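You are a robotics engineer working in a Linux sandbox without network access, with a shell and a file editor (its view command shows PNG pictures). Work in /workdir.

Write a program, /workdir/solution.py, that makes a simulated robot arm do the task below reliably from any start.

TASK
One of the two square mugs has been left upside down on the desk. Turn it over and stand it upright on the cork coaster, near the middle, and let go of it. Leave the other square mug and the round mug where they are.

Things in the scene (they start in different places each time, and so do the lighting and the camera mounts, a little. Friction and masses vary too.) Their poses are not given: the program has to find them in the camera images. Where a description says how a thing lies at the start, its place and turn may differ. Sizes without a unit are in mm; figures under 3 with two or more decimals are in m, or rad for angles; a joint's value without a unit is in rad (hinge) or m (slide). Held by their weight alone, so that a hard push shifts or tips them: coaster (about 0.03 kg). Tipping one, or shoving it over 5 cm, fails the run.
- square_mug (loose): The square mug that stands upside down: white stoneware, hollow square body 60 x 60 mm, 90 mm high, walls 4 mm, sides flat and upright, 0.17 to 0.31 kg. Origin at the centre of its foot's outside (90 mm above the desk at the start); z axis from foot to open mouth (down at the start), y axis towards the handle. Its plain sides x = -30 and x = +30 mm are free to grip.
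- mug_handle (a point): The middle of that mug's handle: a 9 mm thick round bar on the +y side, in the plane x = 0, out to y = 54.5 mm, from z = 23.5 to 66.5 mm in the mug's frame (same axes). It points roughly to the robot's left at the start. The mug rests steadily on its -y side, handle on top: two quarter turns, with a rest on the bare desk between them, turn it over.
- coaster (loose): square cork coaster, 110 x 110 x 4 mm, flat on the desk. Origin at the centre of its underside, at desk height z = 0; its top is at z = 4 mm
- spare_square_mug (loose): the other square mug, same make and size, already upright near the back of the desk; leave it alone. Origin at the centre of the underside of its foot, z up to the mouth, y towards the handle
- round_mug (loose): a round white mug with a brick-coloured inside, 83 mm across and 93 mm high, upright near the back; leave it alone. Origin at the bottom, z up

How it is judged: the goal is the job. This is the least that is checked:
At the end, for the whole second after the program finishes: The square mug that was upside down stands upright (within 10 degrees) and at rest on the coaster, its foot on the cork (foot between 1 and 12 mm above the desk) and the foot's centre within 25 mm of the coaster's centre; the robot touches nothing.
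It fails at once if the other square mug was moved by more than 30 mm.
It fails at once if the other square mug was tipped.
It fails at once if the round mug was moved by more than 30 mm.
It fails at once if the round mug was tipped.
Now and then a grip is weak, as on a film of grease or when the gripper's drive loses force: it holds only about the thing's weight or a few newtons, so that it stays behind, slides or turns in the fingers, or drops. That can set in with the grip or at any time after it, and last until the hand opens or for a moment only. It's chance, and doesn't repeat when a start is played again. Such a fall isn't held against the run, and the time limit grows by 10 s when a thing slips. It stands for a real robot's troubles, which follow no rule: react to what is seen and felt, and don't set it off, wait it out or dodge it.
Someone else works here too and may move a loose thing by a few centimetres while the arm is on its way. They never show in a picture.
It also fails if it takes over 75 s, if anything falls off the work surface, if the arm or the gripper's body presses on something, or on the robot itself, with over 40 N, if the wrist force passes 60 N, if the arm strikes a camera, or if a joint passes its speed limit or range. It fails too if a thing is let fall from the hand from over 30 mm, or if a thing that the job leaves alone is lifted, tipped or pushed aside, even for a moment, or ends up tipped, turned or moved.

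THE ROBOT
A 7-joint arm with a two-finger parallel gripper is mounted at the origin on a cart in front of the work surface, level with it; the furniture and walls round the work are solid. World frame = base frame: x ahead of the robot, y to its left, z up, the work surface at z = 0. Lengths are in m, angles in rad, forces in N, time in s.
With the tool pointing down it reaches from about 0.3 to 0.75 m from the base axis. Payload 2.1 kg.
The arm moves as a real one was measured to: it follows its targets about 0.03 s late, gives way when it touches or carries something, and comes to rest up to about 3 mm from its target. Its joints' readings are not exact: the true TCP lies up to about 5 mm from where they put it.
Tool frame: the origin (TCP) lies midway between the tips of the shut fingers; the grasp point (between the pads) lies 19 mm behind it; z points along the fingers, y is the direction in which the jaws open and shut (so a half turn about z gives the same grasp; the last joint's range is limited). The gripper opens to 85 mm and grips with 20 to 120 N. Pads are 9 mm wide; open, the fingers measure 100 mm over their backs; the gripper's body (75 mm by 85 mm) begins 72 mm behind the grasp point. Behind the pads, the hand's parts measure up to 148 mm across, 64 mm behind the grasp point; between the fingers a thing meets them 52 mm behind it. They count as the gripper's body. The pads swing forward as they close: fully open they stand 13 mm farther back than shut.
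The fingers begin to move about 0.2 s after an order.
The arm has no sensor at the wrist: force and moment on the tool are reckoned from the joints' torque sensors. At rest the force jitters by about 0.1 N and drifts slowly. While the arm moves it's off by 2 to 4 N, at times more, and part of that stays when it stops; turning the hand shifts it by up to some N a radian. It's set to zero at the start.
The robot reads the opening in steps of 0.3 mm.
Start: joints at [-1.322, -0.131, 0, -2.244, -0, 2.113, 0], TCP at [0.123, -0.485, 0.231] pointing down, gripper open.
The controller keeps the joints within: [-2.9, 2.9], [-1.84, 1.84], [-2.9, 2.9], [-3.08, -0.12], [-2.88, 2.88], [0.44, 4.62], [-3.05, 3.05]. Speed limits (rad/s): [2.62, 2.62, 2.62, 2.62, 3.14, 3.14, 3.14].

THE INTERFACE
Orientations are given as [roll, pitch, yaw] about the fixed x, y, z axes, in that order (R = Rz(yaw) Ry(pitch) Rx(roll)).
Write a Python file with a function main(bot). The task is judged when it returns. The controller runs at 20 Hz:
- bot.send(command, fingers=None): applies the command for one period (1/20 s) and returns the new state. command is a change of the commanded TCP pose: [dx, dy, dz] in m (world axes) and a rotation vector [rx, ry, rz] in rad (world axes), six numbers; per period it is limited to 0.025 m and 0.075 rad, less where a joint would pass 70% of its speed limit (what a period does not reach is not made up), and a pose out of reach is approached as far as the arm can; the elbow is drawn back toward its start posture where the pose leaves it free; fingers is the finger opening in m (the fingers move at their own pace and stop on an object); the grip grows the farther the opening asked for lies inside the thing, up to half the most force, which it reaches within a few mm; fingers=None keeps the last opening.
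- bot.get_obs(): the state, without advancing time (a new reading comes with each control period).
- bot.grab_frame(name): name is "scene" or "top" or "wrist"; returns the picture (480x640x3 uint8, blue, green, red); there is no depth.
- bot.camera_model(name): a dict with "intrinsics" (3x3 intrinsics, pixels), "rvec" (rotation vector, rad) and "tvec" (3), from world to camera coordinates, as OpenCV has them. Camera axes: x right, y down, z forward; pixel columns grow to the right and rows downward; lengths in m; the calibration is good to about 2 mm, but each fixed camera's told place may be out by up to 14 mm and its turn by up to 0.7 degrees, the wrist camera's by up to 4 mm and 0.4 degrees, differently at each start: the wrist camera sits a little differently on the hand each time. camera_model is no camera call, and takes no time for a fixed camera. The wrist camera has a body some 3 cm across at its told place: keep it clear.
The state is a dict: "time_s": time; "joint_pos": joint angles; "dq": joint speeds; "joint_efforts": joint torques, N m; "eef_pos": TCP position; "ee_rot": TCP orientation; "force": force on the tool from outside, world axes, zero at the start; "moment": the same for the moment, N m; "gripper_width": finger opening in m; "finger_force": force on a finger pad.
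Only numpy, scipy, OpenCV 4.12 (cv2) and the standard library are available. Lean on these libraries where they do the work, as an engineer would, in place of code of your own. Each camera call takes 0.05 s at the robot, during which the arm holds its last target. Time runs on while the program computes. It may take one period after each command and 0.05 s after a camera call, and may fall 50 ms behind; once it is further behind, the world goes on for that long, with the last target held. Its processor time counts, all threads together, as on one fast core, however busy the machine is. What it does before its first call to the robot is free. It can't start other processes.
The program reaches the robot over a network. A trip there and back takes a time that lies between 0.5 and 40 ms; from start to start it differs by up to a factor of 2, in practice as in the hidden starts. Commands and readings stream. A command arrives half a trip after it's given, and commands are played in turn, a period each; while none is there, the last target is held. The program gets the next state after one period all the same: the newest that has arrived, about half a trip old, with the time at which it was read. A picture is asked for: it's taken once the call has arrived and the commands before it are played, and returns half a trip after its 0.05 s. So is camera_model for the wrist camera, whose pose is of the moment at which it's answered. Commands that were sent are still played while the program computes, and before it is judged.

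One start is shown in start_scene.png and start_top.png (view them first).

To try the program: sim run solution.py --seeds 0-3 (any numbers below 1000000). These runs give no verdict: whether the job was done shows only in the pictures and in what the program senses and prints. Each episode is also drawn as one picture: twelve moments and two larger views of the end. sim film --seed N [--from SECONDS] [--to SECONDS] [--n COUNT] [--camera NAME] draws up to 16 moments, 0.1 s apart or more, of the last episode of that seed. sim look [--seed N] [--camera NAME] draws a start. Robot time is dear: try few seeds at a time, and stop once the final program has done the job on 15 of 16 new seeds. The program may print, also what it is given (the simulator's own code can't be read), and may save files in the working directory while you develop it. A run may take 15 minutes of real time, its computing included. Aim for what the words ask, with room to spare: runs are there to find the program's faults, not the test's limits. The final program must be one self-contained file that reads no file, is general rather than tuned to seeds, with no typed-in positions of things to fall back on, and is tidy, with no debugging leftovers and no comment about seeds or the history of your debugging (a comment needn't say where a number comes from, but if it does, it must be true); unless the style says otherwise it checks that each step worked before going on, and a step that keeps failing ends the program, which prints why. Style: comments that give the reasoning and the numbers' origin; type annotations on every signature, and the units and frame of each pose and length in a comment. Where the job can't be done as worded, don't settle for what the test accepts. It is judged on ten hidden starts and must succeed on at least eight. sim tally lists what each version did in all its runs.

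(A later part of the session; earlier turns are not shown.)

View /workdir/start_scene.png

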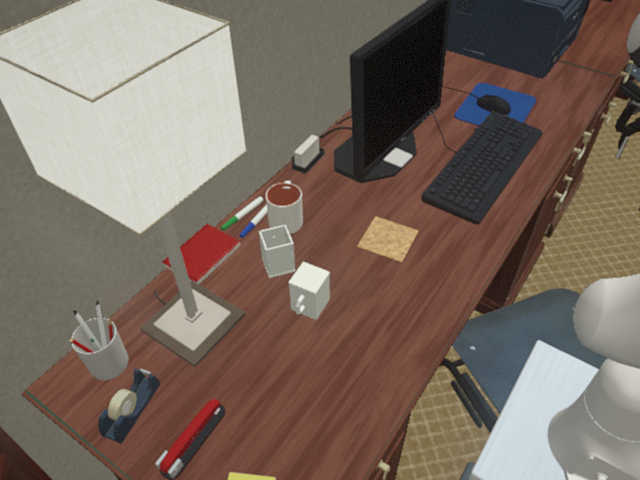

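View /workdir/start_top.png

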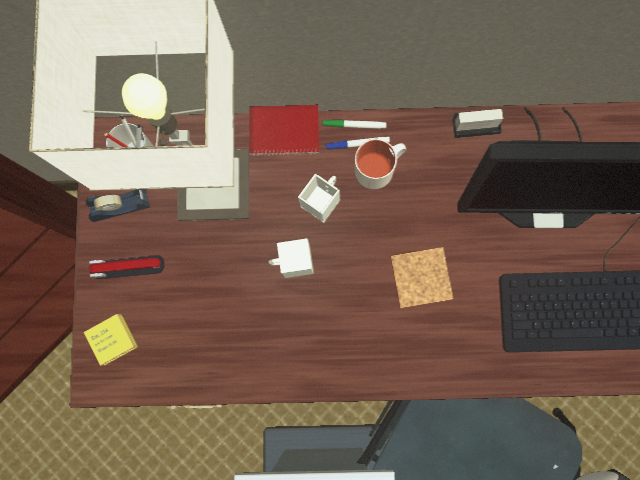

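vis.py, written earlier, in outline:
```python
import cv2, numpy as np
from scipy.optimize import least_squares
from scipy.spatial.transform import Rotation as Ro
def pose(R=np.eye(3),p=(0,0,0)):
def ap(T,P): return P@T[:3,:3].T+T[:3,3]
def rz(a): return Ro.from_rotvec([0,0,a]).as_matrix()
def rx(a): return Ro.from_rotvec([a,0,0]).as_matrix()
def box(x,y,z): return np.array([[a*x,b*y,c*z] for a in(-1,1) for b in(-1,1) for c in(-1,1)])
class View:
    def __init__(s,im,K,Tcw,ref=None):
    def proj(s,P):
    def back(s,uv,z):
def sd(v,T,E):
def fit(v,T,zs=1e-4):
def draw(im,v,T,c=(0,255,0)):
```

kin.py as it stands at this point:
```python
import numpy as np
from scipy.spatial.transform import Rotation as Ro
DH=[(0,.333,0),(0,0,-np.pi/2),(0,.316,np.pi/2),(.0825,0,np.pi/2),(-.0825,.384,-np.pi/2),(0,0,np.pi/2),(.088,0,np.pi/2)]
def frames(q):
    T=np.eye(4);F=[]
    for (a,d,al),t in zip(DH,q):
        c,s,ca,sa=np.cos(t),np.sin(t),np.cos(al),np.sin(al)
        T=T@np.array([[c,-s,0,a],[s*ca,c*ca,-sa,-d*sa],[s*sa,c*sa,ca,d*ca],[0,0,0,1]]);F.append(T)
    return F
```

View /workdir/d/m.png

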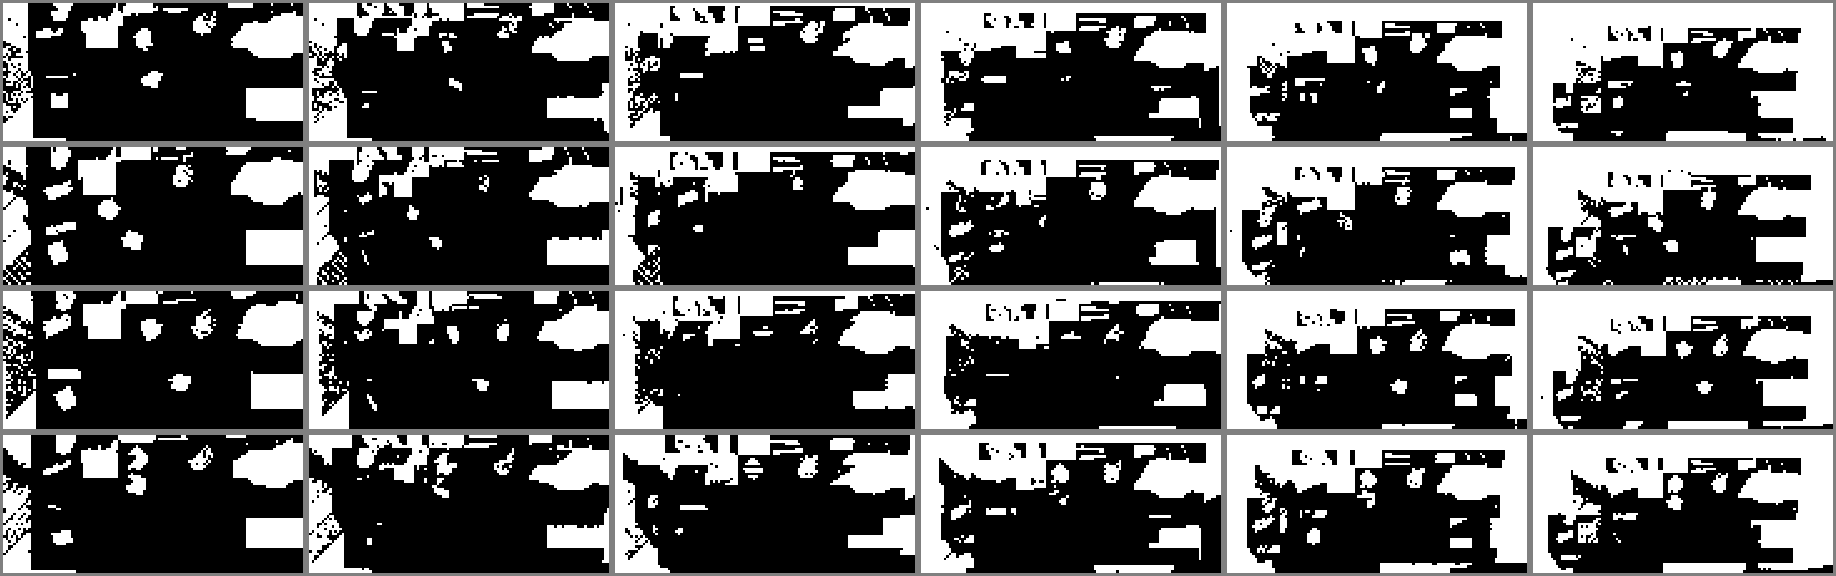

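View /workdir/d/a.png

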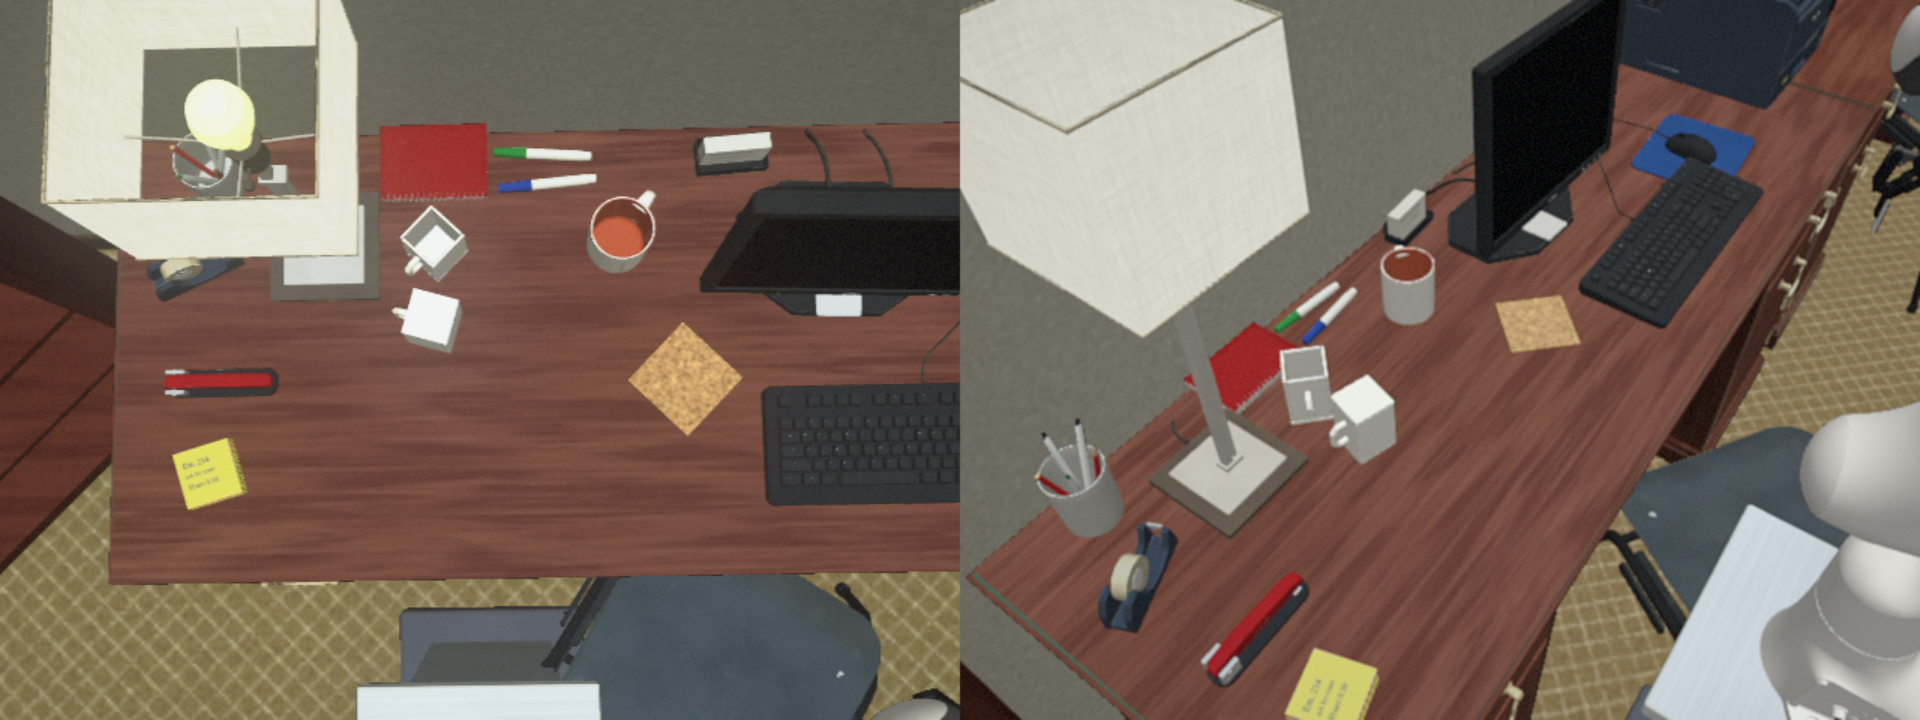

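```bash
cd /workdir; cat > t4.py <<'E'
from vis import *
import pickle
D=pickle.load(open(f'd/p9.pkl','rb'))
V=[View(D[n][0],D[n][1]['intrinsics'],ext(D[n][1])) for n in('top','scene')]
def tri(a,b):
    X=cv2.triangulatePoints(V[0].K@V[0].T[:3],V[1].K@V[1].T[:3],np.array(a)/1.5,(np.array(b)-[960,0])/1.5);return (X[:3]/X[3]).ravel().round(3)
for a,b in [((133,257),(1143,335)),((357,255),(1309,210)),((45,202),(1068,131)),((318,197),(1281,14)),((702,288),(1490,250)),((752,192),(1478,72))]: print(tri(a,b))
for u in [(432,320),(434,240),(622,228)]: print(V[0].back(np.array(u)/1.5,.09))
for u in [(685,378),(400,582),(770,400),(278,382),(245,495),(378,298)]: print(V[0].back(np.array(u)/1.5,.0))
E
python3 t4.py
```

```text
[0.64  0.312 0.424]
[0.638 0.097 0.421]
[0.639 0.309 0.617]
[0.638 0.096 0.618]
[ 0.661 -0.294  0.098]
[ 0.699 -0.298  0.38 ]
[0.63893911 0.05750532 0.09      ]
[0.7444863  0.05383358 0.09      ]
[ 0.75455645 -0.1907271   0.09      ]
[ 0.5672282 -0.278579   0.       ]
[0.30146586 0.11154538 0.        ]
[ 0.53481958 -0.39198927  0.        ]
[0.57349918 0.27752386 0.        ]
[0.42056687 0.32092441 0.        ]
[0.68751827 0.13969566 0.        ]
```

```bash
cd /workdir; cat > exp_body.py <<'E'
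import pickle
LOG=[];SH=[]
def tcp(o): return pose(Ro.from_euler('xyz',o['ee_rot']).as_matrix(),o['eef_pos'])
def main(bot):
    try: run(bot)
    finally: pickle.dump((LOG,SH),open('/workdir/d/exp.pkl','wb'))
def run(bot):
    S={'c':tcp(bot.get_obs())}
    def step(T,f=None):
        c=S['c'];o=bot.send(np.r_[T[:3,3]-c[:3,3],Ro.from_matrix(T[:3,:3]@c[:3,:3].T).as_rotvec()],f);S['c']=T;LOG.append((T,o));return o
    def wait(n,f=None):
        for i in range(n): step(S['c'],f)
    def go(T,v=.3,w=.9,stop=None):
        A=S['c'];r=Ro.from_matrix(T[:3,:3]@A[:3,:3].T).as_rotvec();d=T[:3,3]-A[:3,3]
        n=int(max(np.linalg.norm(d)/v,np.linalg.norm(r)/w,.3)*1.5*20)
        for k in range(1,n+1):
            u=k/n;s=u*u*(3-2*u) if not stop else u
            o=step(pose(Ro.from_rotvec(r*s).as_matrix()@A[:3,:3],A[:3,3]+d*s))
            if stop and stop(o):break
    def shot(tag):
        wait(5);im=bot.grab_frame('wrist');m=bot.camera_model('wrist');o=bot.get_obs()
        SH.append((tag,im,m,o,bot.grab_frame('scene')))
        e=np.linalg.inv(tcp(o))@S['c']
        print(tag,round(o['time_s'],2),((S['c'][:3,3]-o['eef_pos'])*1e3).round(1),Ro.from_matrix(e[:3,:3]).as_rotvec().round(3),o['force'].round(1),o['gripper_width'],o['finger_force'],o['joint_pos'].round(2),np.linalg.inv(ext(m)@tcp(o))[:3,3].round(4))
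        return View(im,m['intrinsics'],ext(m))
    m=bot.camera_model('top');v=View(bot.grab_frame('top'),m['intrinsics'],ext(m))
    M,s=fit(v,pose(rz(.47)@np.diag([-1,1,-1.]),v.back((217,284),.09)-[0,0,.045]));C=v.back((421,271),.004);print(M,s,C)
    dn=np.diag([1,-1,-1.])
    go(pose(rz(-.2)@dn,[.35,-.15,.28]));go(pose(rz(0)@dn,[.45,0.05,.28]));v=shot('look')
    M,s=fit(v,M,.005);print(M,s)
    def grasp(d,sg):
        z=-np.array(d,float)/np.linalg.norm(d);y=np.array([sg,0,0.]);return pose(np.c_[np.cross(y,z),y,z],z*.006)
    back=lambda T,d:T@pose(p=[0,0,-d])
    up=lambda T,d:pose(p=[0,0,d])@T
    def cycle(M,G,M2,t):
        go(back(M@G,.09));v=shot(t+'pre')
        M,s=fit(v,M,.005);print(M[:3,3],s)
        go(back(M@G,.045),.15);shot(t+'mid')
        go(M@G,.1);shot(t+'at');wait(18,.045);shot(t+'grip')
        go(up(M@G,.03));shot(t+'lift');go(up(M2@G,.05));shot(t+'turned')
        go(up(M2@G,.012));wait(5);f0=bot.get_obs()['force'][2]
        go(up(M2@G,-.012),.03,stop=lambda o:o['force'][2]-f0>6);shot(t+'down');wait(14,.085);shot(t+'open')
        go(back(S['c'],.09));v=shot(t+'back');M,s=fit(v,M2,.005);print(M[:3,3],M2[:3,3],s);return M
    go(pose(rz(1.6)@dn,[.45,0.2,.22]))
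    M=cycle(M,grasp([0,1,-1],-1),pose(rx(np.pi/2)@np.diag([-1,1,-1.]),[.45,0.02,.03]),'a')
    go(pose(rz(0)@dn,[.47,0.02,.2]));v=shot('look2');M,s=fit(v,M,.005);print(M[:3,3],s)
    go(pose(rz(-1.5)@dn,[.47,0.02,.2]))
    M=cycle(M,grasp([0,1,1],1),pose(rz(-.8)@np.diag([-1,-1,1.]),C+[0,0,.045]),'b')
    go(pose(rz(-1.5)@dn,[.48,-.2,.22]));shot('end')
E
cat vis.py exp_body.py > exp.py; sim run exp.py --seeds 1-1
```

```text
seed 1: ran (40.33 s)
  peaks (forces smoothed over 0.04 s; joint_speed as a share of its limit): {'wrist_N': 5.02, 'joint_speed': 0.72}
  printed:
    [[-0.89888006 -0.43819475  0.          0.47920834]
     [-0.43819475  0.89888006  0.          0.18851826]
     [ 0.          0.         -1.          0.04496205]
     [ 0.          0.          0.          1.        ]] 111.1578947368421 [ 0.50134734 -0.21400664  0.004     ]
    look 3.48 [ 0.3  1.  -0.7] [-0.001 -0.001 -0.   ] [1.  5.  0.4] 0.08547 0.0 [-0.29 -0.34  0.37 -2.3   0.13  1.98 -0.  ] [-0.0656 -0.0214 -0.1716]
    [[-0.890618   -0.45475222  0.          0.49470385]
     [-0.45475222  0.890618    0.          0.16682427]
     [ 0.          0.         -1.          0.04817636]
     [ 0.          0.          0.          1.        ]] 146.0392156862745
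    apre 7.94 [-1.1  0.9  0.2] [ 0.002 -0.001 -0.003] [-3.2  5.2 -1.6] 0.08547 0.0 [ 0.64  0.31  0.14 -2.15 -0.87  1.97 -0.7 ] [-0.0656 -0.0215 -0.1715]
    [0.49274255 0.17495339 0.04599685] 180.0163043478261
    amid 8.77 [-0.7  0.2 -0.4] [ 0.002 -0.001 -0.003] [-4.1  6.5 -2.8] 0.08547 0.0 [ 0.7   0.37  0.03 -2.16 -0.89  2.06 -0.68] [-0.0656 -0.0215 -0.1715]
    aat 9.78 [-0.7  0.6 -0.4] [ 0.001 -0.001 -0.002] [-4.2  5.9 -1.5] 0.08547 0.0 [ 0.74  0.42 -0.08 -2.18 -0.93  2.16 -0.66] [-0.0656 -0.0215 -0.1715]
    agrip 11.05 [-0.9  0.6 -0.9] [ 0.003 -0.001 -0.003] [-3.5  5.7 -2.2] 0.058534 65.33575742040284 [ 0.8   0.42 -0.15 -2.18 -0.91  2.18 -0.67] [-0.0656 -0.0215 -0.1715]
    alift 11.88 [-0.3  1.1  1.3] [ 0.001 -0.004 -0.001] [-3.8  4.8 -5.1] 0.058534 65.12926929508922 [ 0.82  0.36 -0.17 -2.2  -0.88  2.14 -0.72] [-0.0656 -0.0215 -0.1715]
    aturned 14.94 [-0.5  1.1  1.2] [0.002 0.001 0.001] [-3.1  4.6 -0.8] 0.058534 65.1528569405491 [-0.14  0.24 -0.2  -2.36  0.91  2.05 -2.57] [-0.0656 -0.0215 -0.1715]
    adown 16.57 [-0.5  0.9 -2.2] [ 0.003 -0.002  0.002] [-5.   2.8  4.9] 0.058534 65.66520176821541 [-0.31  0.35 -0.01 -2.34  0.93  2.14 -2.63] [-0.0656 -0.0215 -0.1715]
    aopen 17.62 [-1.   1.1 -0.8] [ 0.003 -0.001  0.001] [-3.8  3.4  1.9] 0.084952 0.0 [-0.38  0.35  0.06 -2.34  0.91  2.16 -2.62] [-0.0656 -0.0215 -0.1715]
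    aback 18.45 [-0.7  0.6  1.8] [-0.     0.004  0.001] [-3.7  3.1  1.9] 0.084952 0.0 [-0.48  0.25  0.02 -2.27  0.75  1.99 -2.54] [-0.0656 -0.0215 -0.1715]
    [0.45383922 0.01717965 0.03265249] [0.45 0.02 0.03] 182.01081081081082
    look2 21.68 [ 0.1  0.8 -0.3] [-0.001 -0.003 -0.   ] [ 1.3  4.2 -0.1] 0.084952 0.0 [-0.27 -0.19  0.3  -2.39  0.07  2.2  -0.01] [-0.0656 -0.0215 -0.1715]
    [0.45616089 0.01444451 0.02932187] 209.0
    bpre 25.84 [-1.1  0.8  0.2] [ 0.     0.    -0.001] [1.  3.6 0.6] 0.084952 0.0 [ 0.26  0.32  0.26 -2.18 -0.78  1.89  2.6 ] [-0.0656 -0.0215 -0.1715]
    [0.45015781 0.0189086  0.03329254] 179.0374331550802
    bmid 26.67 [-0.4  0.3  0.4] [-0.001  0.    -0.001] [0.2 1.9 1. ] 0.084952 0.0 [ 0.34  0.33  0.13 -2.25 -0.81  1.99  2.61] [-0.0656 -0.0215 -0.1715]
    bat 27.68 [-0.4  0.7  0.1] [-0. -0.  0.] [-0.7  2.9  1. ] 0.084952 0.0 [ 0.4   0.37 -0.   -2.29 -0.85  2.1   2.63] [-0.0656 -0.0215 -0.1715]
    bgrip 28.95 [-0.8  0.6 -0.5] [-0.002  0.    -0.001] [1.  3.2 0.2] 0.058534 65.3298187186374 [ 0.48  0.37 -0.08 -2.29 -0.82  2.11  2.61] [-0.0656 -0.0215 -0.1715]
    blift 29.77 [0.  0.9 1.5] [0.    0.003 0.002] [-0.   2.4 -0.3] 0.058534 65.31283651951526 [ 0.51  0.3  -0.11 -2.31 -0.8   2.08  2.56] [-0.0656 -0.0215 -0.1715]
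    bturned 32.99 [ 0.5 -1.   1.6] [ 0.    -0.012  0.002] [-3.9 -0.2 -4.1] 0.058534 65.13215291448432 [-0.49  0.25 -0.2  -2.29  1.16  2.22  0.79] [-0.0656 -0.0215 -0.1715]
    bdown 34.82 [ 0.2 -1.2 -2.7] [-0.001 -0.007  0.004] [-4.8 -0.7  2.3] 0.058534 65.6177668465898 [-0.69  0.36  0.01 -2.27  1.2   2.3   0.7 ] [-0.0656 -0.0215 -0.1715]
    bopen 35.88 [-0.2 -0.7 -0.8] [-0.001 -0.009  0.004] [-4.2 -0.2 -1.7] 0.084952 0.0 [-0.75  0.37  0.08 -2.27  1.18  2.32  0.7 ] [-0.0656 -0.0215 -0.1715]
    bback 36.7 [-0.  -1.3  2. ] [ 0.001 -0.015  0.004] [-2.4 -0.5 -1.9] 0.084952 0.0 [-0.86  0.22  0.04 -2.3   1.01  2.18  0.79] [-0.0656 -0.0215 -0.1715]
    [ 0.49921199 -0.21311177  0.04794125] [ 0.50134734 -0.21400664  0.049     ] 179.02702702702703
    end 38.98 [-0.2 -1.   0.6] [-0.002 -0.008  0.004] [1.  0.8 0.3] 0.084952 0.0 [-0.56 -0.07  0.17 -2.2   0.    2.14  1.1 ] [-0.0655 -0.0215 -0.1715]
seed 1 drawn, picture: /workdir/pics/film_11_1.png
1 run
```

View /workdir/pics/film_11_1.png

```bash
cd /workdir; cat > t5.py <<'E'
from vis import *
import pickle
L,S=pickle.load(open('d/exp.pkl','rb'))
ims=[];ms=[]
for t,im,m,o,sc in S:
    if t[1:] in('mid','at','open'):continue
    v=View(im,m['intrinsics'],ext(m));k=np.zeros_like(v.im);k[v.wood]=(0,0,120);k[v.cork]=(0,200,255);k[v.white]=255
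    for e in np.int32(v.edge):k[e[1],e[0]]=(0,255,0)
    im=im.copy();cv2.putText(im,t,(5,25),0,1,(0,255,0),2);ims.append(cv2.resize(im,(480,360)));ms.append(cv2.resize(k,(480,360)))
for n,I in(('m',ims),('a',ms)):
    I=I+[I[0]*0]*(-len(I)%4)
    cv2.imwrite(f'd/{n}.png',np.vstack([np.hstack(I[i:i+4]) for i in range(0,len(I),4)]))
E
python3 t5.py
```

View /workdir/d/m.png

View /workdir/d/a.png

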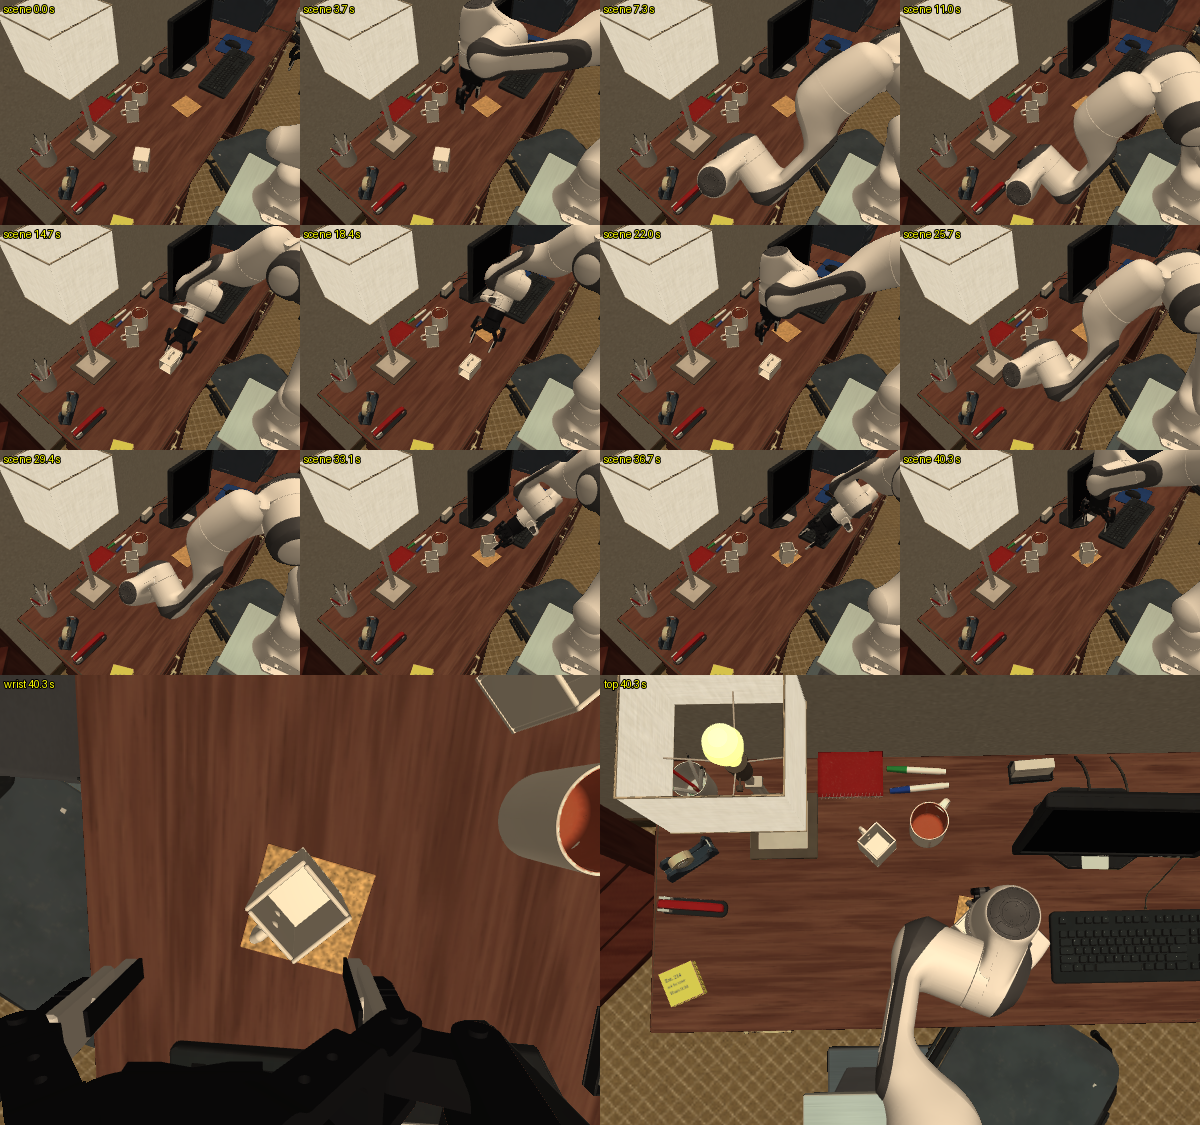

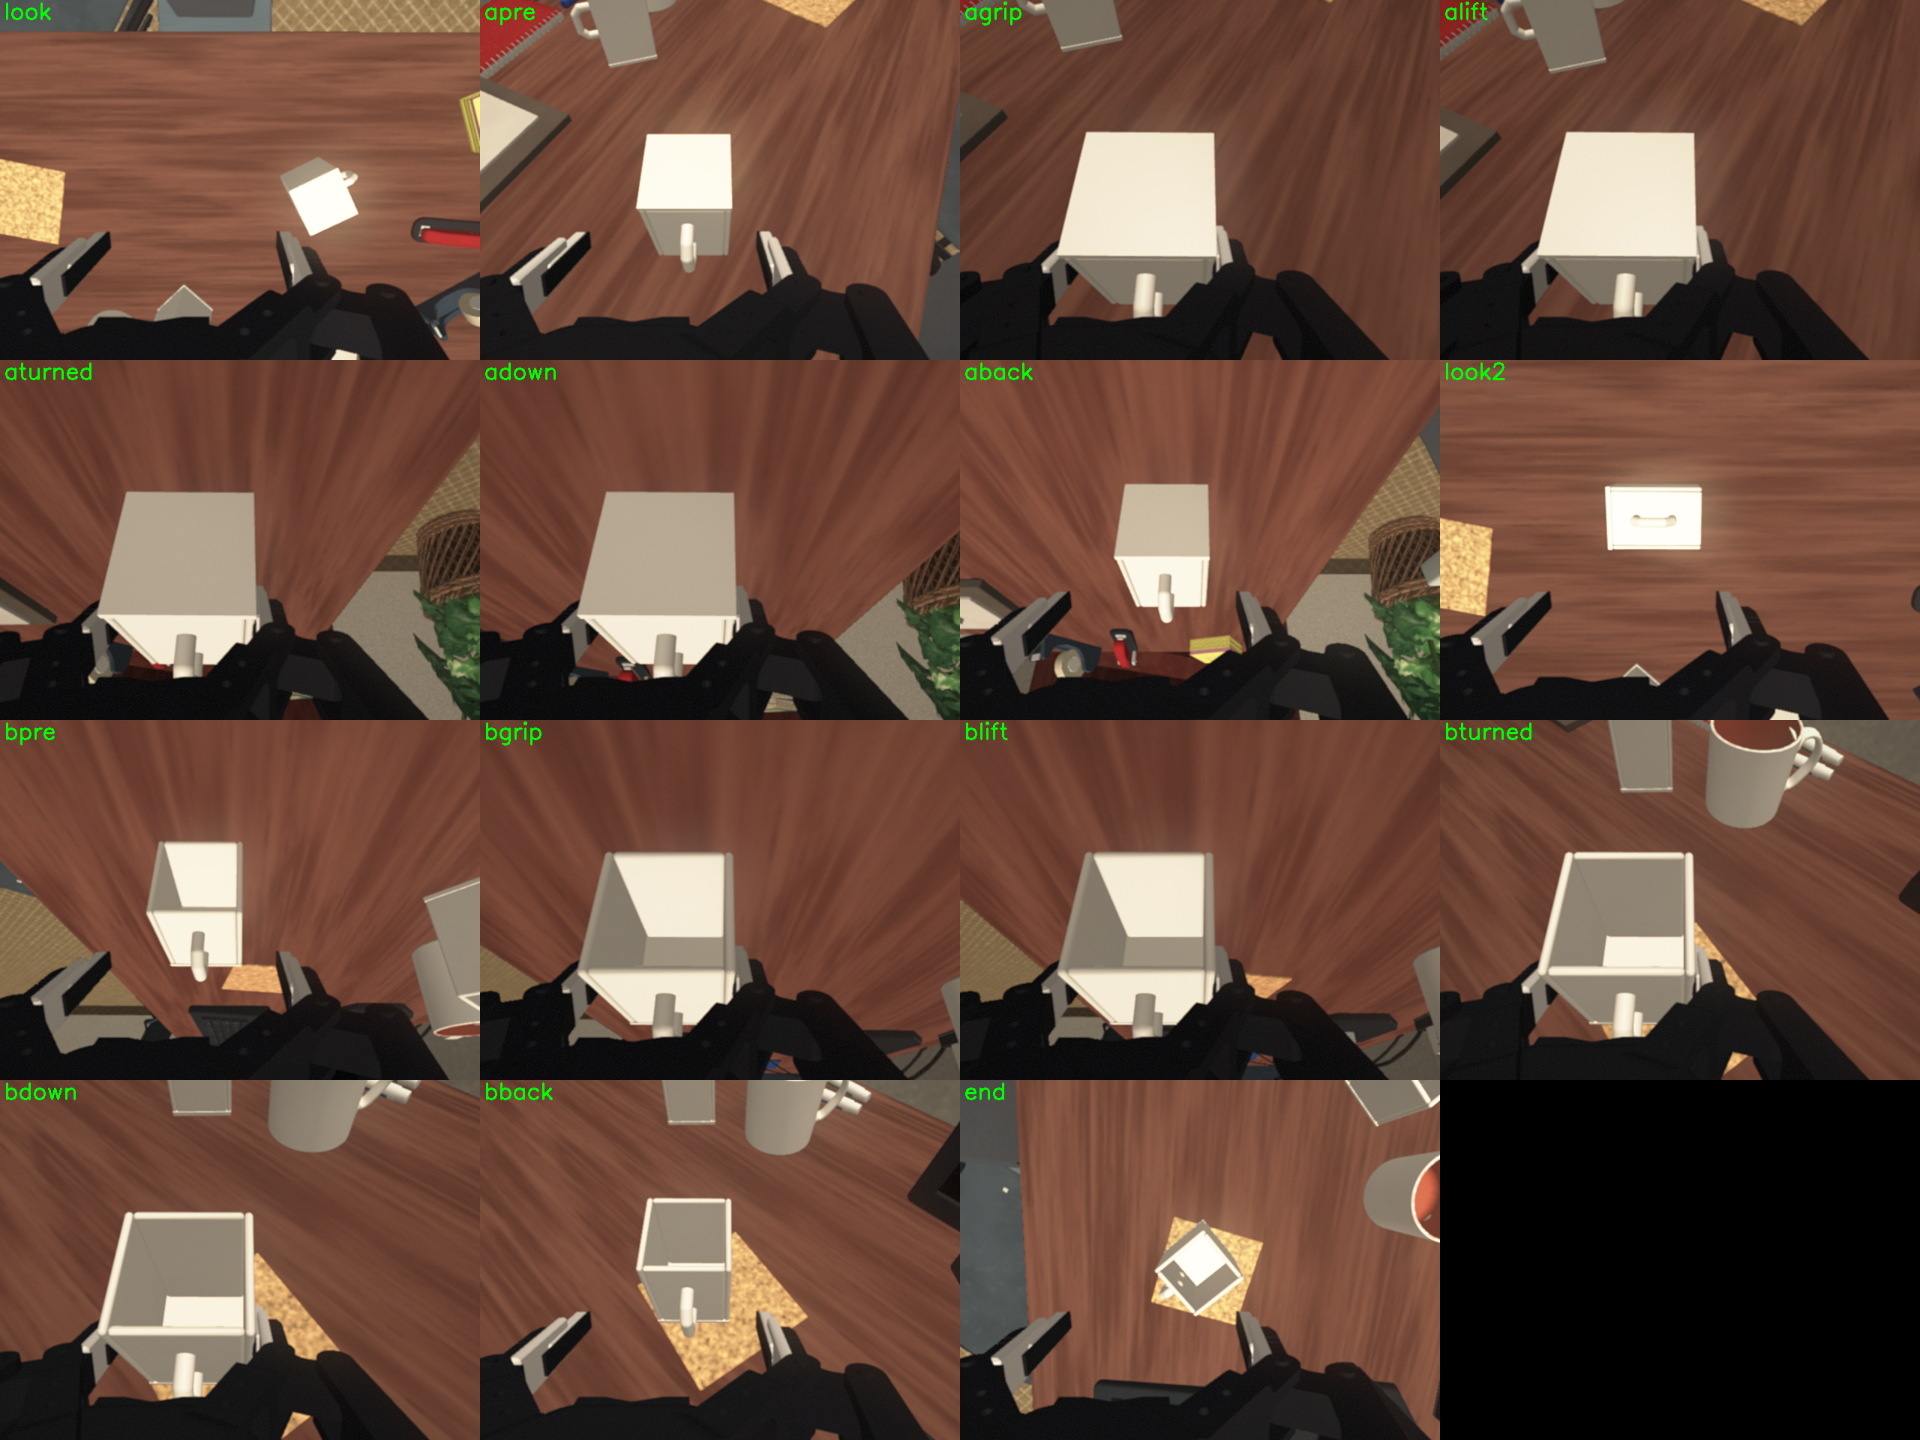

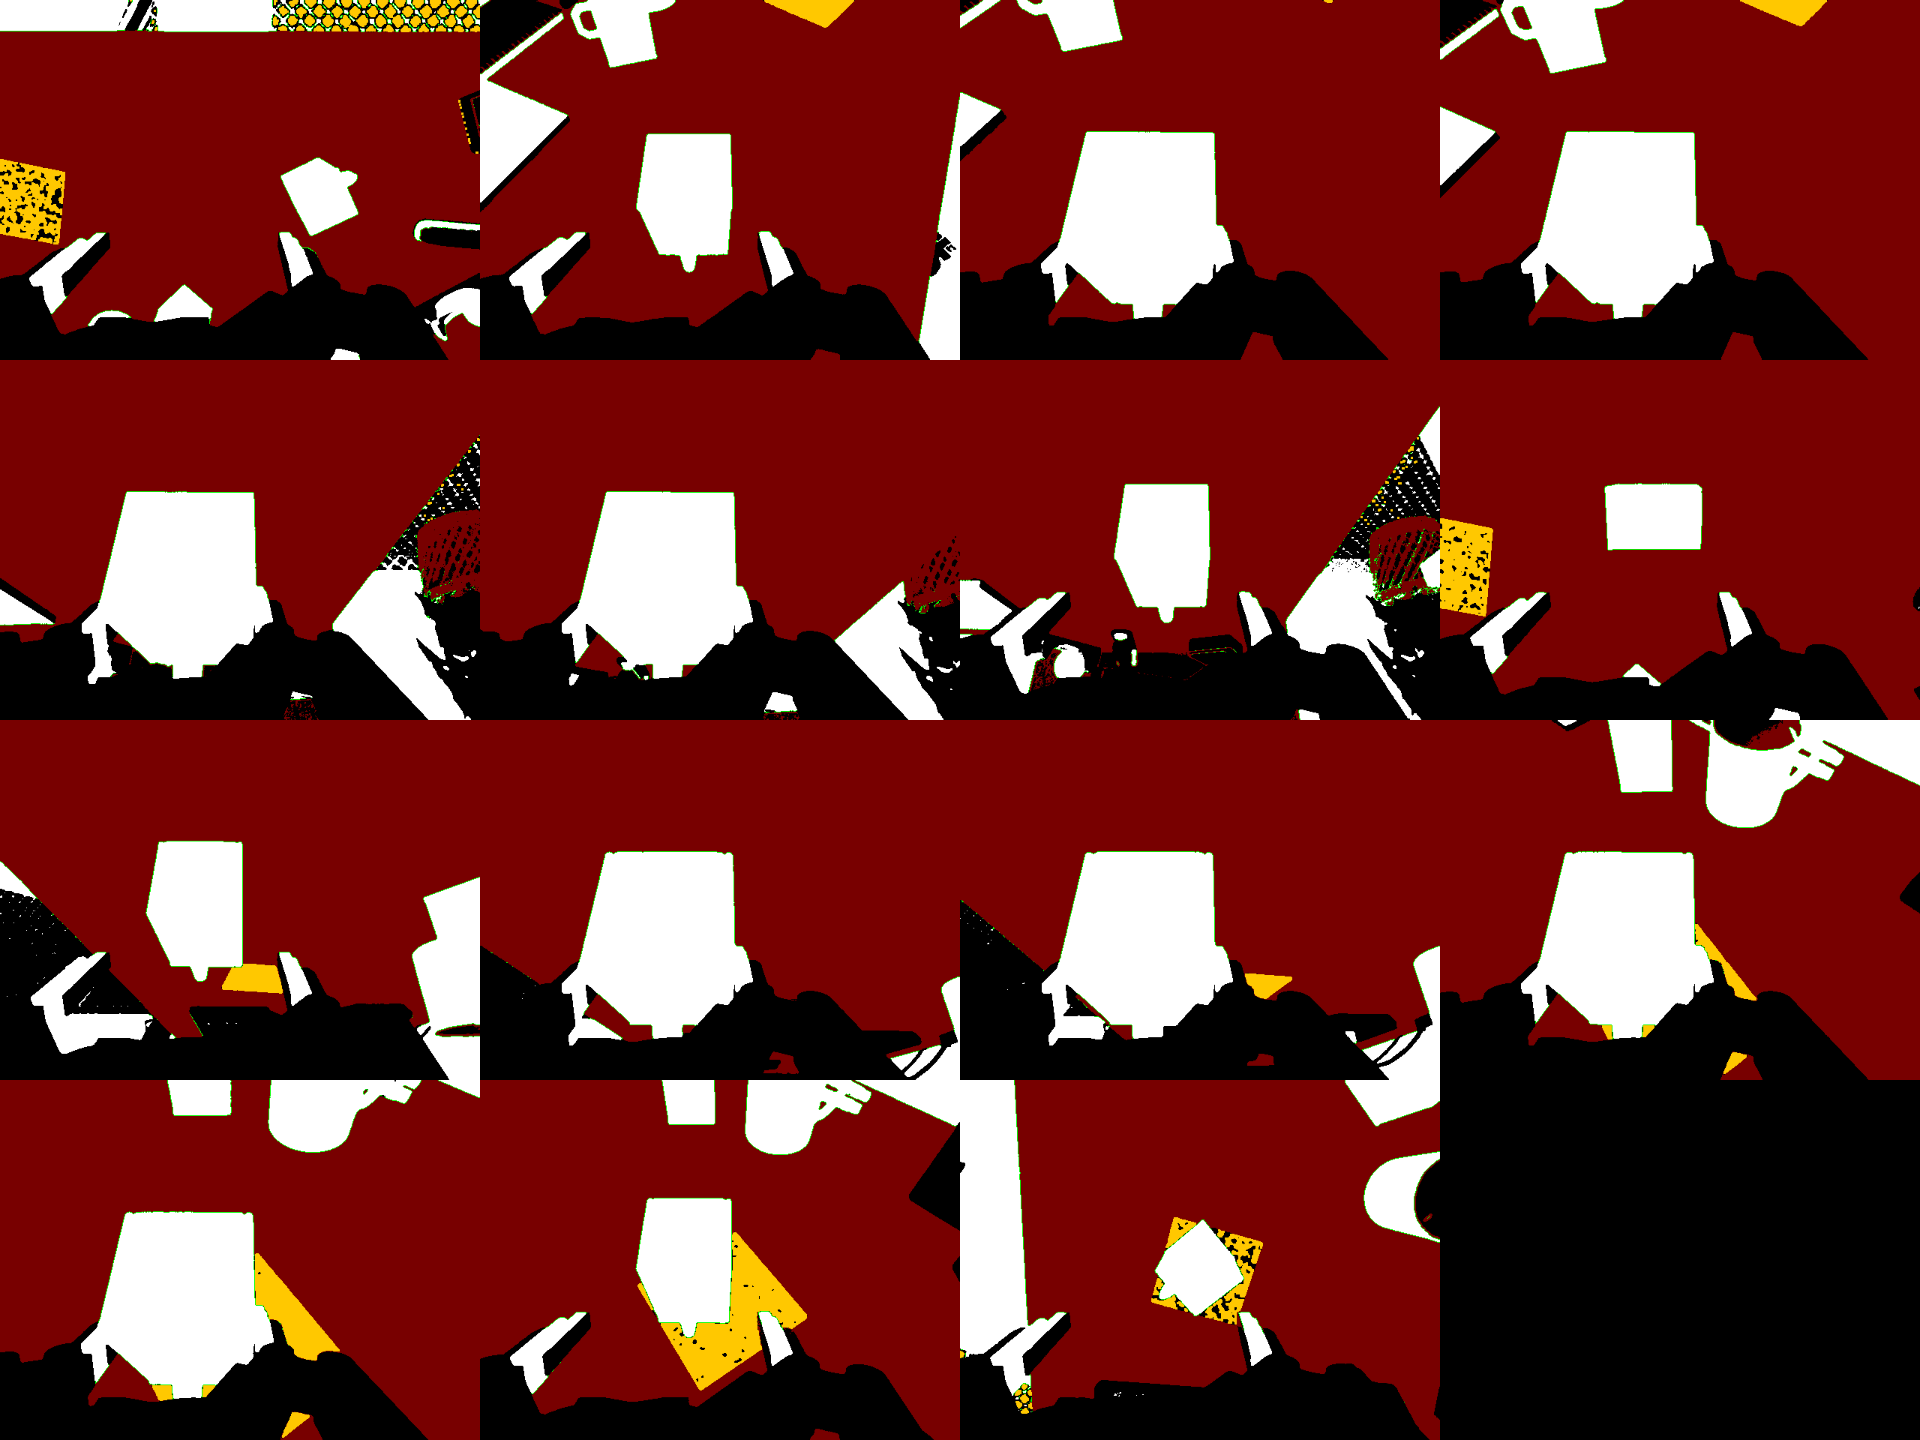

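```bash
cd /workdir; cat > t6.py <<'E'
from kin import *
import pickle
np.set_printoptions(precision=3,suppress=True,linewidth=170)
L,S=pickle.load(open('d/exp.pkl','rb'))
q=np.array([o['joint_pos'] for T,o in L]);t=np.array([o['time_s'] for T,o in L])
q0=np.array([-1.322,-0.131,0,-2.244,0,2.113,0])
def J(q):
    F=frames(q);p=F[-1][:3,3]+F[-1][:3,2]*.2984
    return np.array([np.r_[np.cross(f[:3,2],p-f[:3,3]),f[:3,2]] for f in F]).T
A=[];b=[]
for i in range(0,len(q)-6,3):
    if t[i+6]-t[i]>.33: continue
    a=0;y=0
    for k in range(i,i+6):
        qm=(q[k]+q[k+1])/2;n=np.linalg.svd(J(qm))[2][-1];n*=np.sign(n[2])
        a=a+n*(q0-qm);y+=n@(q[k+1]-q[k])
    A.append(a/6);b.append(y/6)
A=np.array(A);b=np.array(b);x=np.linalg.lstsq(A,b,rcond=None)[0];print(x,b.std(),(b-A@x).std())
f=np.array([o['force'] for T,o in L]);e=np.array([T[:3,3]-o['eef_pos'] for T,o in L])*1e3
for i in range(len(q)):
    if 8<t[i]<11.3 or 15<t[i]<17.5: print(round(t[i],2),f[i],e[i],L[i][1]['gripper_width'],round(L[i][1]['finger_force'],1))
E
python3 t6.py
```

```text
[-0.     0.048  0.032 -0.166  0.032  0.032 -0.   ] 0.006637581932152191 0.0008334133843167017
8.05 [-3.29   5.394 -1.267] [-0.434 -0.125 -0.957] 0.08547 0.0
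8.1 [-3.338  5.917 -0.386] [ 0.35  -1.091 -3.767] 0.08547 0.0
8.15 [-3.461  7.303  0.504] [ 1.415 -1.929 -6.496] 0.08547 0.0
8.2 [-4.215  7.114 -0.103] [ 2.576 -2.244 -7.687] 0.08547 0.0
8.25 [-5.622  7.408 -0.88 ] [ 2.949 -1.815 -7.186] 0.08547 0.0
8.3 [-4.242  4.949 -1.331] [ 2.459 -0.786 -5.311] 0.08547 0.0
8.35 [-4.771  4.707 -2.725] [ 1.573  0.483 -2.626] 0.08547 0.0
8.4 [-3.923  5.929 -3.391] [0.572 1.7   0.187] 0.08547 0.0
8.45 [-3.758  5.61  -4.592] [-0.445  2.81   2.682] 0.08547 0.0
8.5 [-4.259  5.281 -2.992] [-1.126  3.128  3.597] 0.08547 0.0
8.55 [-4.458  5.607 -2.238] [-1.465  2.119  2.453] 0.08547 0.0
8.6 [-4.637  6.162 -2.241] [-1.548  0.392  0.87 ] 0.08547 0.0
8.65 [-4.828  6.05  -2.106] [-1.216 -0.758 -0.201] 0.08547 0.0
8.7 [-4.732  5.877 -2.404] [-0.878 -0.848 -0.488] 0.08547 0.0
8.87 [-4.8    6.421 -1.93 ] [-0.707  0.872 -0.802] 0.08547 0.0
8.92 [-5.151  6.779 -1.651] [-0.358 -0.167 -2.143] 0.08547 0.0
8.97 [-5.176  7.141 -1.919] [ 0.302 -1.229 -3.637] 0.08547 0.0
9.02 [-4.445  6.16  -1.83 ] [ 1.274 -1.844 -4.508] 0.08547 0.0
9.07 [-3.749  6.239 -1.347] [ 2.083 -1.951 -4.558] 0.08547 0.0
9.12 [-4.845  5.11  -1.285] [ 2.184 -1.652 -4.107] 0.08547 0.0
9.17 [-3.832  5.34  -1.483] [ 1.814 -1.128 -3.432] 0.08547 0.0
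9.22 [-4.077  6.227 -1.435] [ 1.359 -0.612 -2.76 ] 0.08547 0.0
9.27 [-4.437  6.722 -3.425] [ 1.04  -0.243 -2.186] 0.08547 0.0
9.32 [-4.378  7.256 -2.029] [ 0.84   0.035 -1.711] 0.08547 0.0
9.37 [-4.307  5.988 -2.122] [ 0.615  0.384 -1.232] 0.08547 0.0
9.42 [-4.321  5.889 -2.997] [ 0.268  0.93  -0.634] 0.08547 0.0
9.47 [-3.428  5.129 -2.935] [-0.218  1.641  0.176] 0.08547 0.0
9.52 [-3.487  5.28  -2.442] [-0.604  1.98   0.656] 0.08547 0.0
9.57 [-3.435  5.474 -1.843] [-0.792  1.622  0.423] 0.08547 0.0
9.62 [-3.838  6.119 -1.874] [-0.749  0.995  0.155] 0.08547 0.0
9.67 [-3.618  5.778 -1.844] [-0.713  0.483 -0.108] 0.08547 0.0
9.72 [-3.649  6.147 -1.642] [-0.678  0.376 -0.306] 0.08547 0.0
9.88 [-4.502  5.708 -1.959] [-1.083  0.896 -0.409] 0.08547 0.0
9.93 [-4.614  5.737 -2.015] [-1.2    0.984 -0.402] 0.08547 0.0
9.98 [-4.631  5.55  -2.22 ] [-1.231  1.029 -0.402] 0.08547 0.0
10.03 [-4.532  5.491 -2.16 ] [-1.154  0.985 -0.406] 0.08547 0.0
10.08 [-4.162  5.354 -2.2  ] [-1.023  0.837 -0.429] 0.080549 0.0
10.13 [-4.232  5.319 -2.11 ] [-0.913  0.726 -0.477] 0.073297 0.0
10.18 [-4.309  4.433 -1.828] [-0.805  0.72  -0.509] 0.065786 0.0
10.23 [-3.856  3.565  4.199] [-0.759  0.726 -0.672] 0.058793000000000005 55.3
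10.28 [-3.945  5.776 -2.302] [-0.907  0.376 -0.899] 0.058534 65.1
10.33 [-4.052  5.761 -2.413] [-0.936  0.462 -0.895] 0.058534 65.3
10.38 [-4.174  5.805 -1.396] [-0.944  0.583 -0.884] 0.058534 65.3
10.43 [-3.953  5.599 -1.887] [-0.946  0.601 -0.891] 0.058534 65.3
10.48 [-3.891  5.756 -1.751] [-0.939  0.607 -0.89 ] 0.058534 65.3
10.53 [-3.793  5.781 -2.072] [-0.933  0.606 -0.897] 0.058534 65.3
10.58 [-3.756  5.765 -2.145] [-0.929  0.612 -0.902] 0.058534 65.3
10.63 [-3.723  5.748 -2.209] [-0.921  0.619 -0.9  ] 0.058534 65.3
10.68 [-3.743  5.712 -2.18 ] [-0.917  0.623 -0.902] 0.058534 65.3
10.73 [-3.695  5.691 -2.196] [-0.917  0.626 -0.903] 0.058534 65.3
10.78 [-3.681  5.757 -2.187] [-0.921  0.619 -0.905] 0.058534 65.3
10.83 [-3.624  5.679 -2.225] [-0.918  0.614 -0.904] 0.058534 65.3
10.88 [-3.547  5.701 -2.154] [-0.917  0.616 -0.901] 0.058534 65.3
10.93 [-3.643  5.699 -2.2  ] [-0.916  0.613 -0.901] 0.058534 65.3
10.98 [-3.625  5.74  -2.192] [-0.914  0.619 -0.9  ] 0.058534 65.3
11.16 [-3.539  5.809 -2.334] [-0.909  0.634  0.123] 0.058534 65.3
11.21 [-3.876  5.021 -4.395] [-0.893  0.74   2.772] 0.058534 65.2
11.26 [-3.907  4.802 -5.844] [-0.91   0.662  6.066] 0.058534 65.2
15.05 [-2.874  3.628 -0.727] [-0.44   1.604 -0.049] 0.058534 65.2
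15.1 [-2.843  2.899  0.884] [-0.475  1.326 -3.206] 0.058534 65.1
15.15 [-2.894  2.882  1.926] [-0.236  1.242 -6.242] 0.058534 65.1
15.2 [-1.792  3.564  1.068] [ 0.639  1.459 -7.6  ] 0.058534 65.1
15.25 [-1.977  3.706 -0.275] [ 1.571  1.575 -7.025] 0.058534 65.1
15.3 [-3.04   3.673 -0.337] [ 2.262  1.564 -4.868] 0.058534 65.2
15.35 [-2.016  2.698 -0.636] [ 2.619  1.559 -1.844] 0.058534 65.2
15.4 [-2.67   3.719 -1.742] [2.559 1.561 1.268] 0.058534 65.2
15.45 [-1.913  3.045 -1.69 ] [2.1   1.54  4.021] 0.058534 65.2
15.5 [-1.878  2.545 -1.802] [1.382 1.476 5.058] 0.058534 65.2
15.55 [-2.79   3.413 -1.494] [0.256 1.358 3.799] 0.058534 65.2
15.6 [-3.014  2.546 -1.269] [-1.03   1.415  1.842] 0.058534 65.2
15.65 [-3.124  2.652 -1.275] [-1.808  1.579  0.345] 0.058534 65.1
15.7 [-3.399  2.74  -0.994] [-1.705  1.62  -0.151] 0.058534 65.1
15.75 [-3.527  3.454 -1.164] [-1.138  1.501 -0.862] 0.058534 65.2
15.8 [-3.512  3.341 -1.271] [-0.587  1.381 -1.12 ] 0.058534 65.2
15.85 [-3.907  3.474 -1.168] [-0.282  1.309 -1.024] 0.058534 65.2
15.9 [-4.102  3.582 -1.57 ] [-0.129  1.213 -0.756] 0.058534 65.2
15.95 [-3.756  3.324 -0.783] [ 0.095  1.061 -0.455] 0.058534 65.2
16.0 [-4.042  2.974 -0.315] [ 0.278  0.935 -0.261] 0.058534 65.2
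16.05 [-4.346  3.146  0.17 ] [ 0.339  0.927 -0.22 ] 0.058534 65.2
16.1 [-3.879  2.445  0.566] [ 0.288  1.003 -0.314] 0.058534 65.2
16.15 [-3.584  2.264 -0.014] [ 0.208  1.104 -0.46 ] 0.058534 65.2
16.2 [-4.426  2.414  3.101] [-0.003  0.938 -1.277] 0.058534 65.4
16.25 [-4.995  2.579  5.362] [-0.267  0.959 -2.227] 0.058534 65.4
16.3 [-4.823  2.691  5.075] [-0.353  0.878 -2.26 ] 0.058534 65.7
16.35 [-4.672  2.546  4.955] [-0.343  0.913 -2.272] 0.058534 65.7
16.4 [-5.239  2.331  5.175] [-0.321  0.924 -2.261] 0.058534 65.7
16.45 [-4.808  2.623  4.894] [-0.337  0.95  -2.255] 0.058534 65.7
16.5 [-4.974  2.582  4.977] [-0.437  0.919 -2.232] 0.058534 65.7
16.67 [-5.375  2.572  5.314] [-0.534  0.893 -2.231] 0.058534 65.7
16.72 [-5.287  2.475  5.787] [-0.568  0.863 -2.206] 0.058534 65.7
16.77 [-5.15   2.597  5.16 ] [-0.651  0.848 -2.213] 0.058534 65.7
16.82 [-5.261  2.608  5.05 ] [-0.687  0.854 -2.219] 0.058534 65.7
16.87 [-3.667  3.119  2.273] [-0.702  1.001 -1.821] 0.063196 0.0
16.92 [-3.685  2.657  2.009] [-0.7    1.147 -1.035] 0.070707 0.0
16.97 [-3.988  2.738  2.037] [-0.596  1.01  -0.483] 0.078218 0.0
17.02 [-3.971  2.691  1.931] [-0.551  0.846 -0.311] 0.08443400000000001 0.0
17.07 [-3.743  2.867  2.25 ] [-0.617  0.849 -0.358] 0.084952 0.0
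17.12 [-3.838  2.936  2.179] [-0.667  0.924 -0.388] 0.084952 0.0
17.17 [-3.956  3.17   2.232] [-0.707  0.995 -0.434] 0.084952 0.0
17.22 [-4.008  3.29   2.082] [-0.742  1.03  -0.487] 0.084952 0.0
17.27 [-3.952  3.227  2.217] [-0.784  1.035 -0.535] 0.084952 0.0
17.32 [-3.794  3.195  2.094] [-0.838  1.029 -0.576] 0.084952 0.0
17.37 [-3.651  3.238  1.853] [-0.897  1.017 -0.615] 0.084952 0.0
17.42 [-3.802  3.265  1.89 ] [-0.955  1.009 -0.658] 0.084952 0.0
17.47 [-3.695  3.275  2.009] [-1.005  1.013 -0.703] 0.084952 0.0
```

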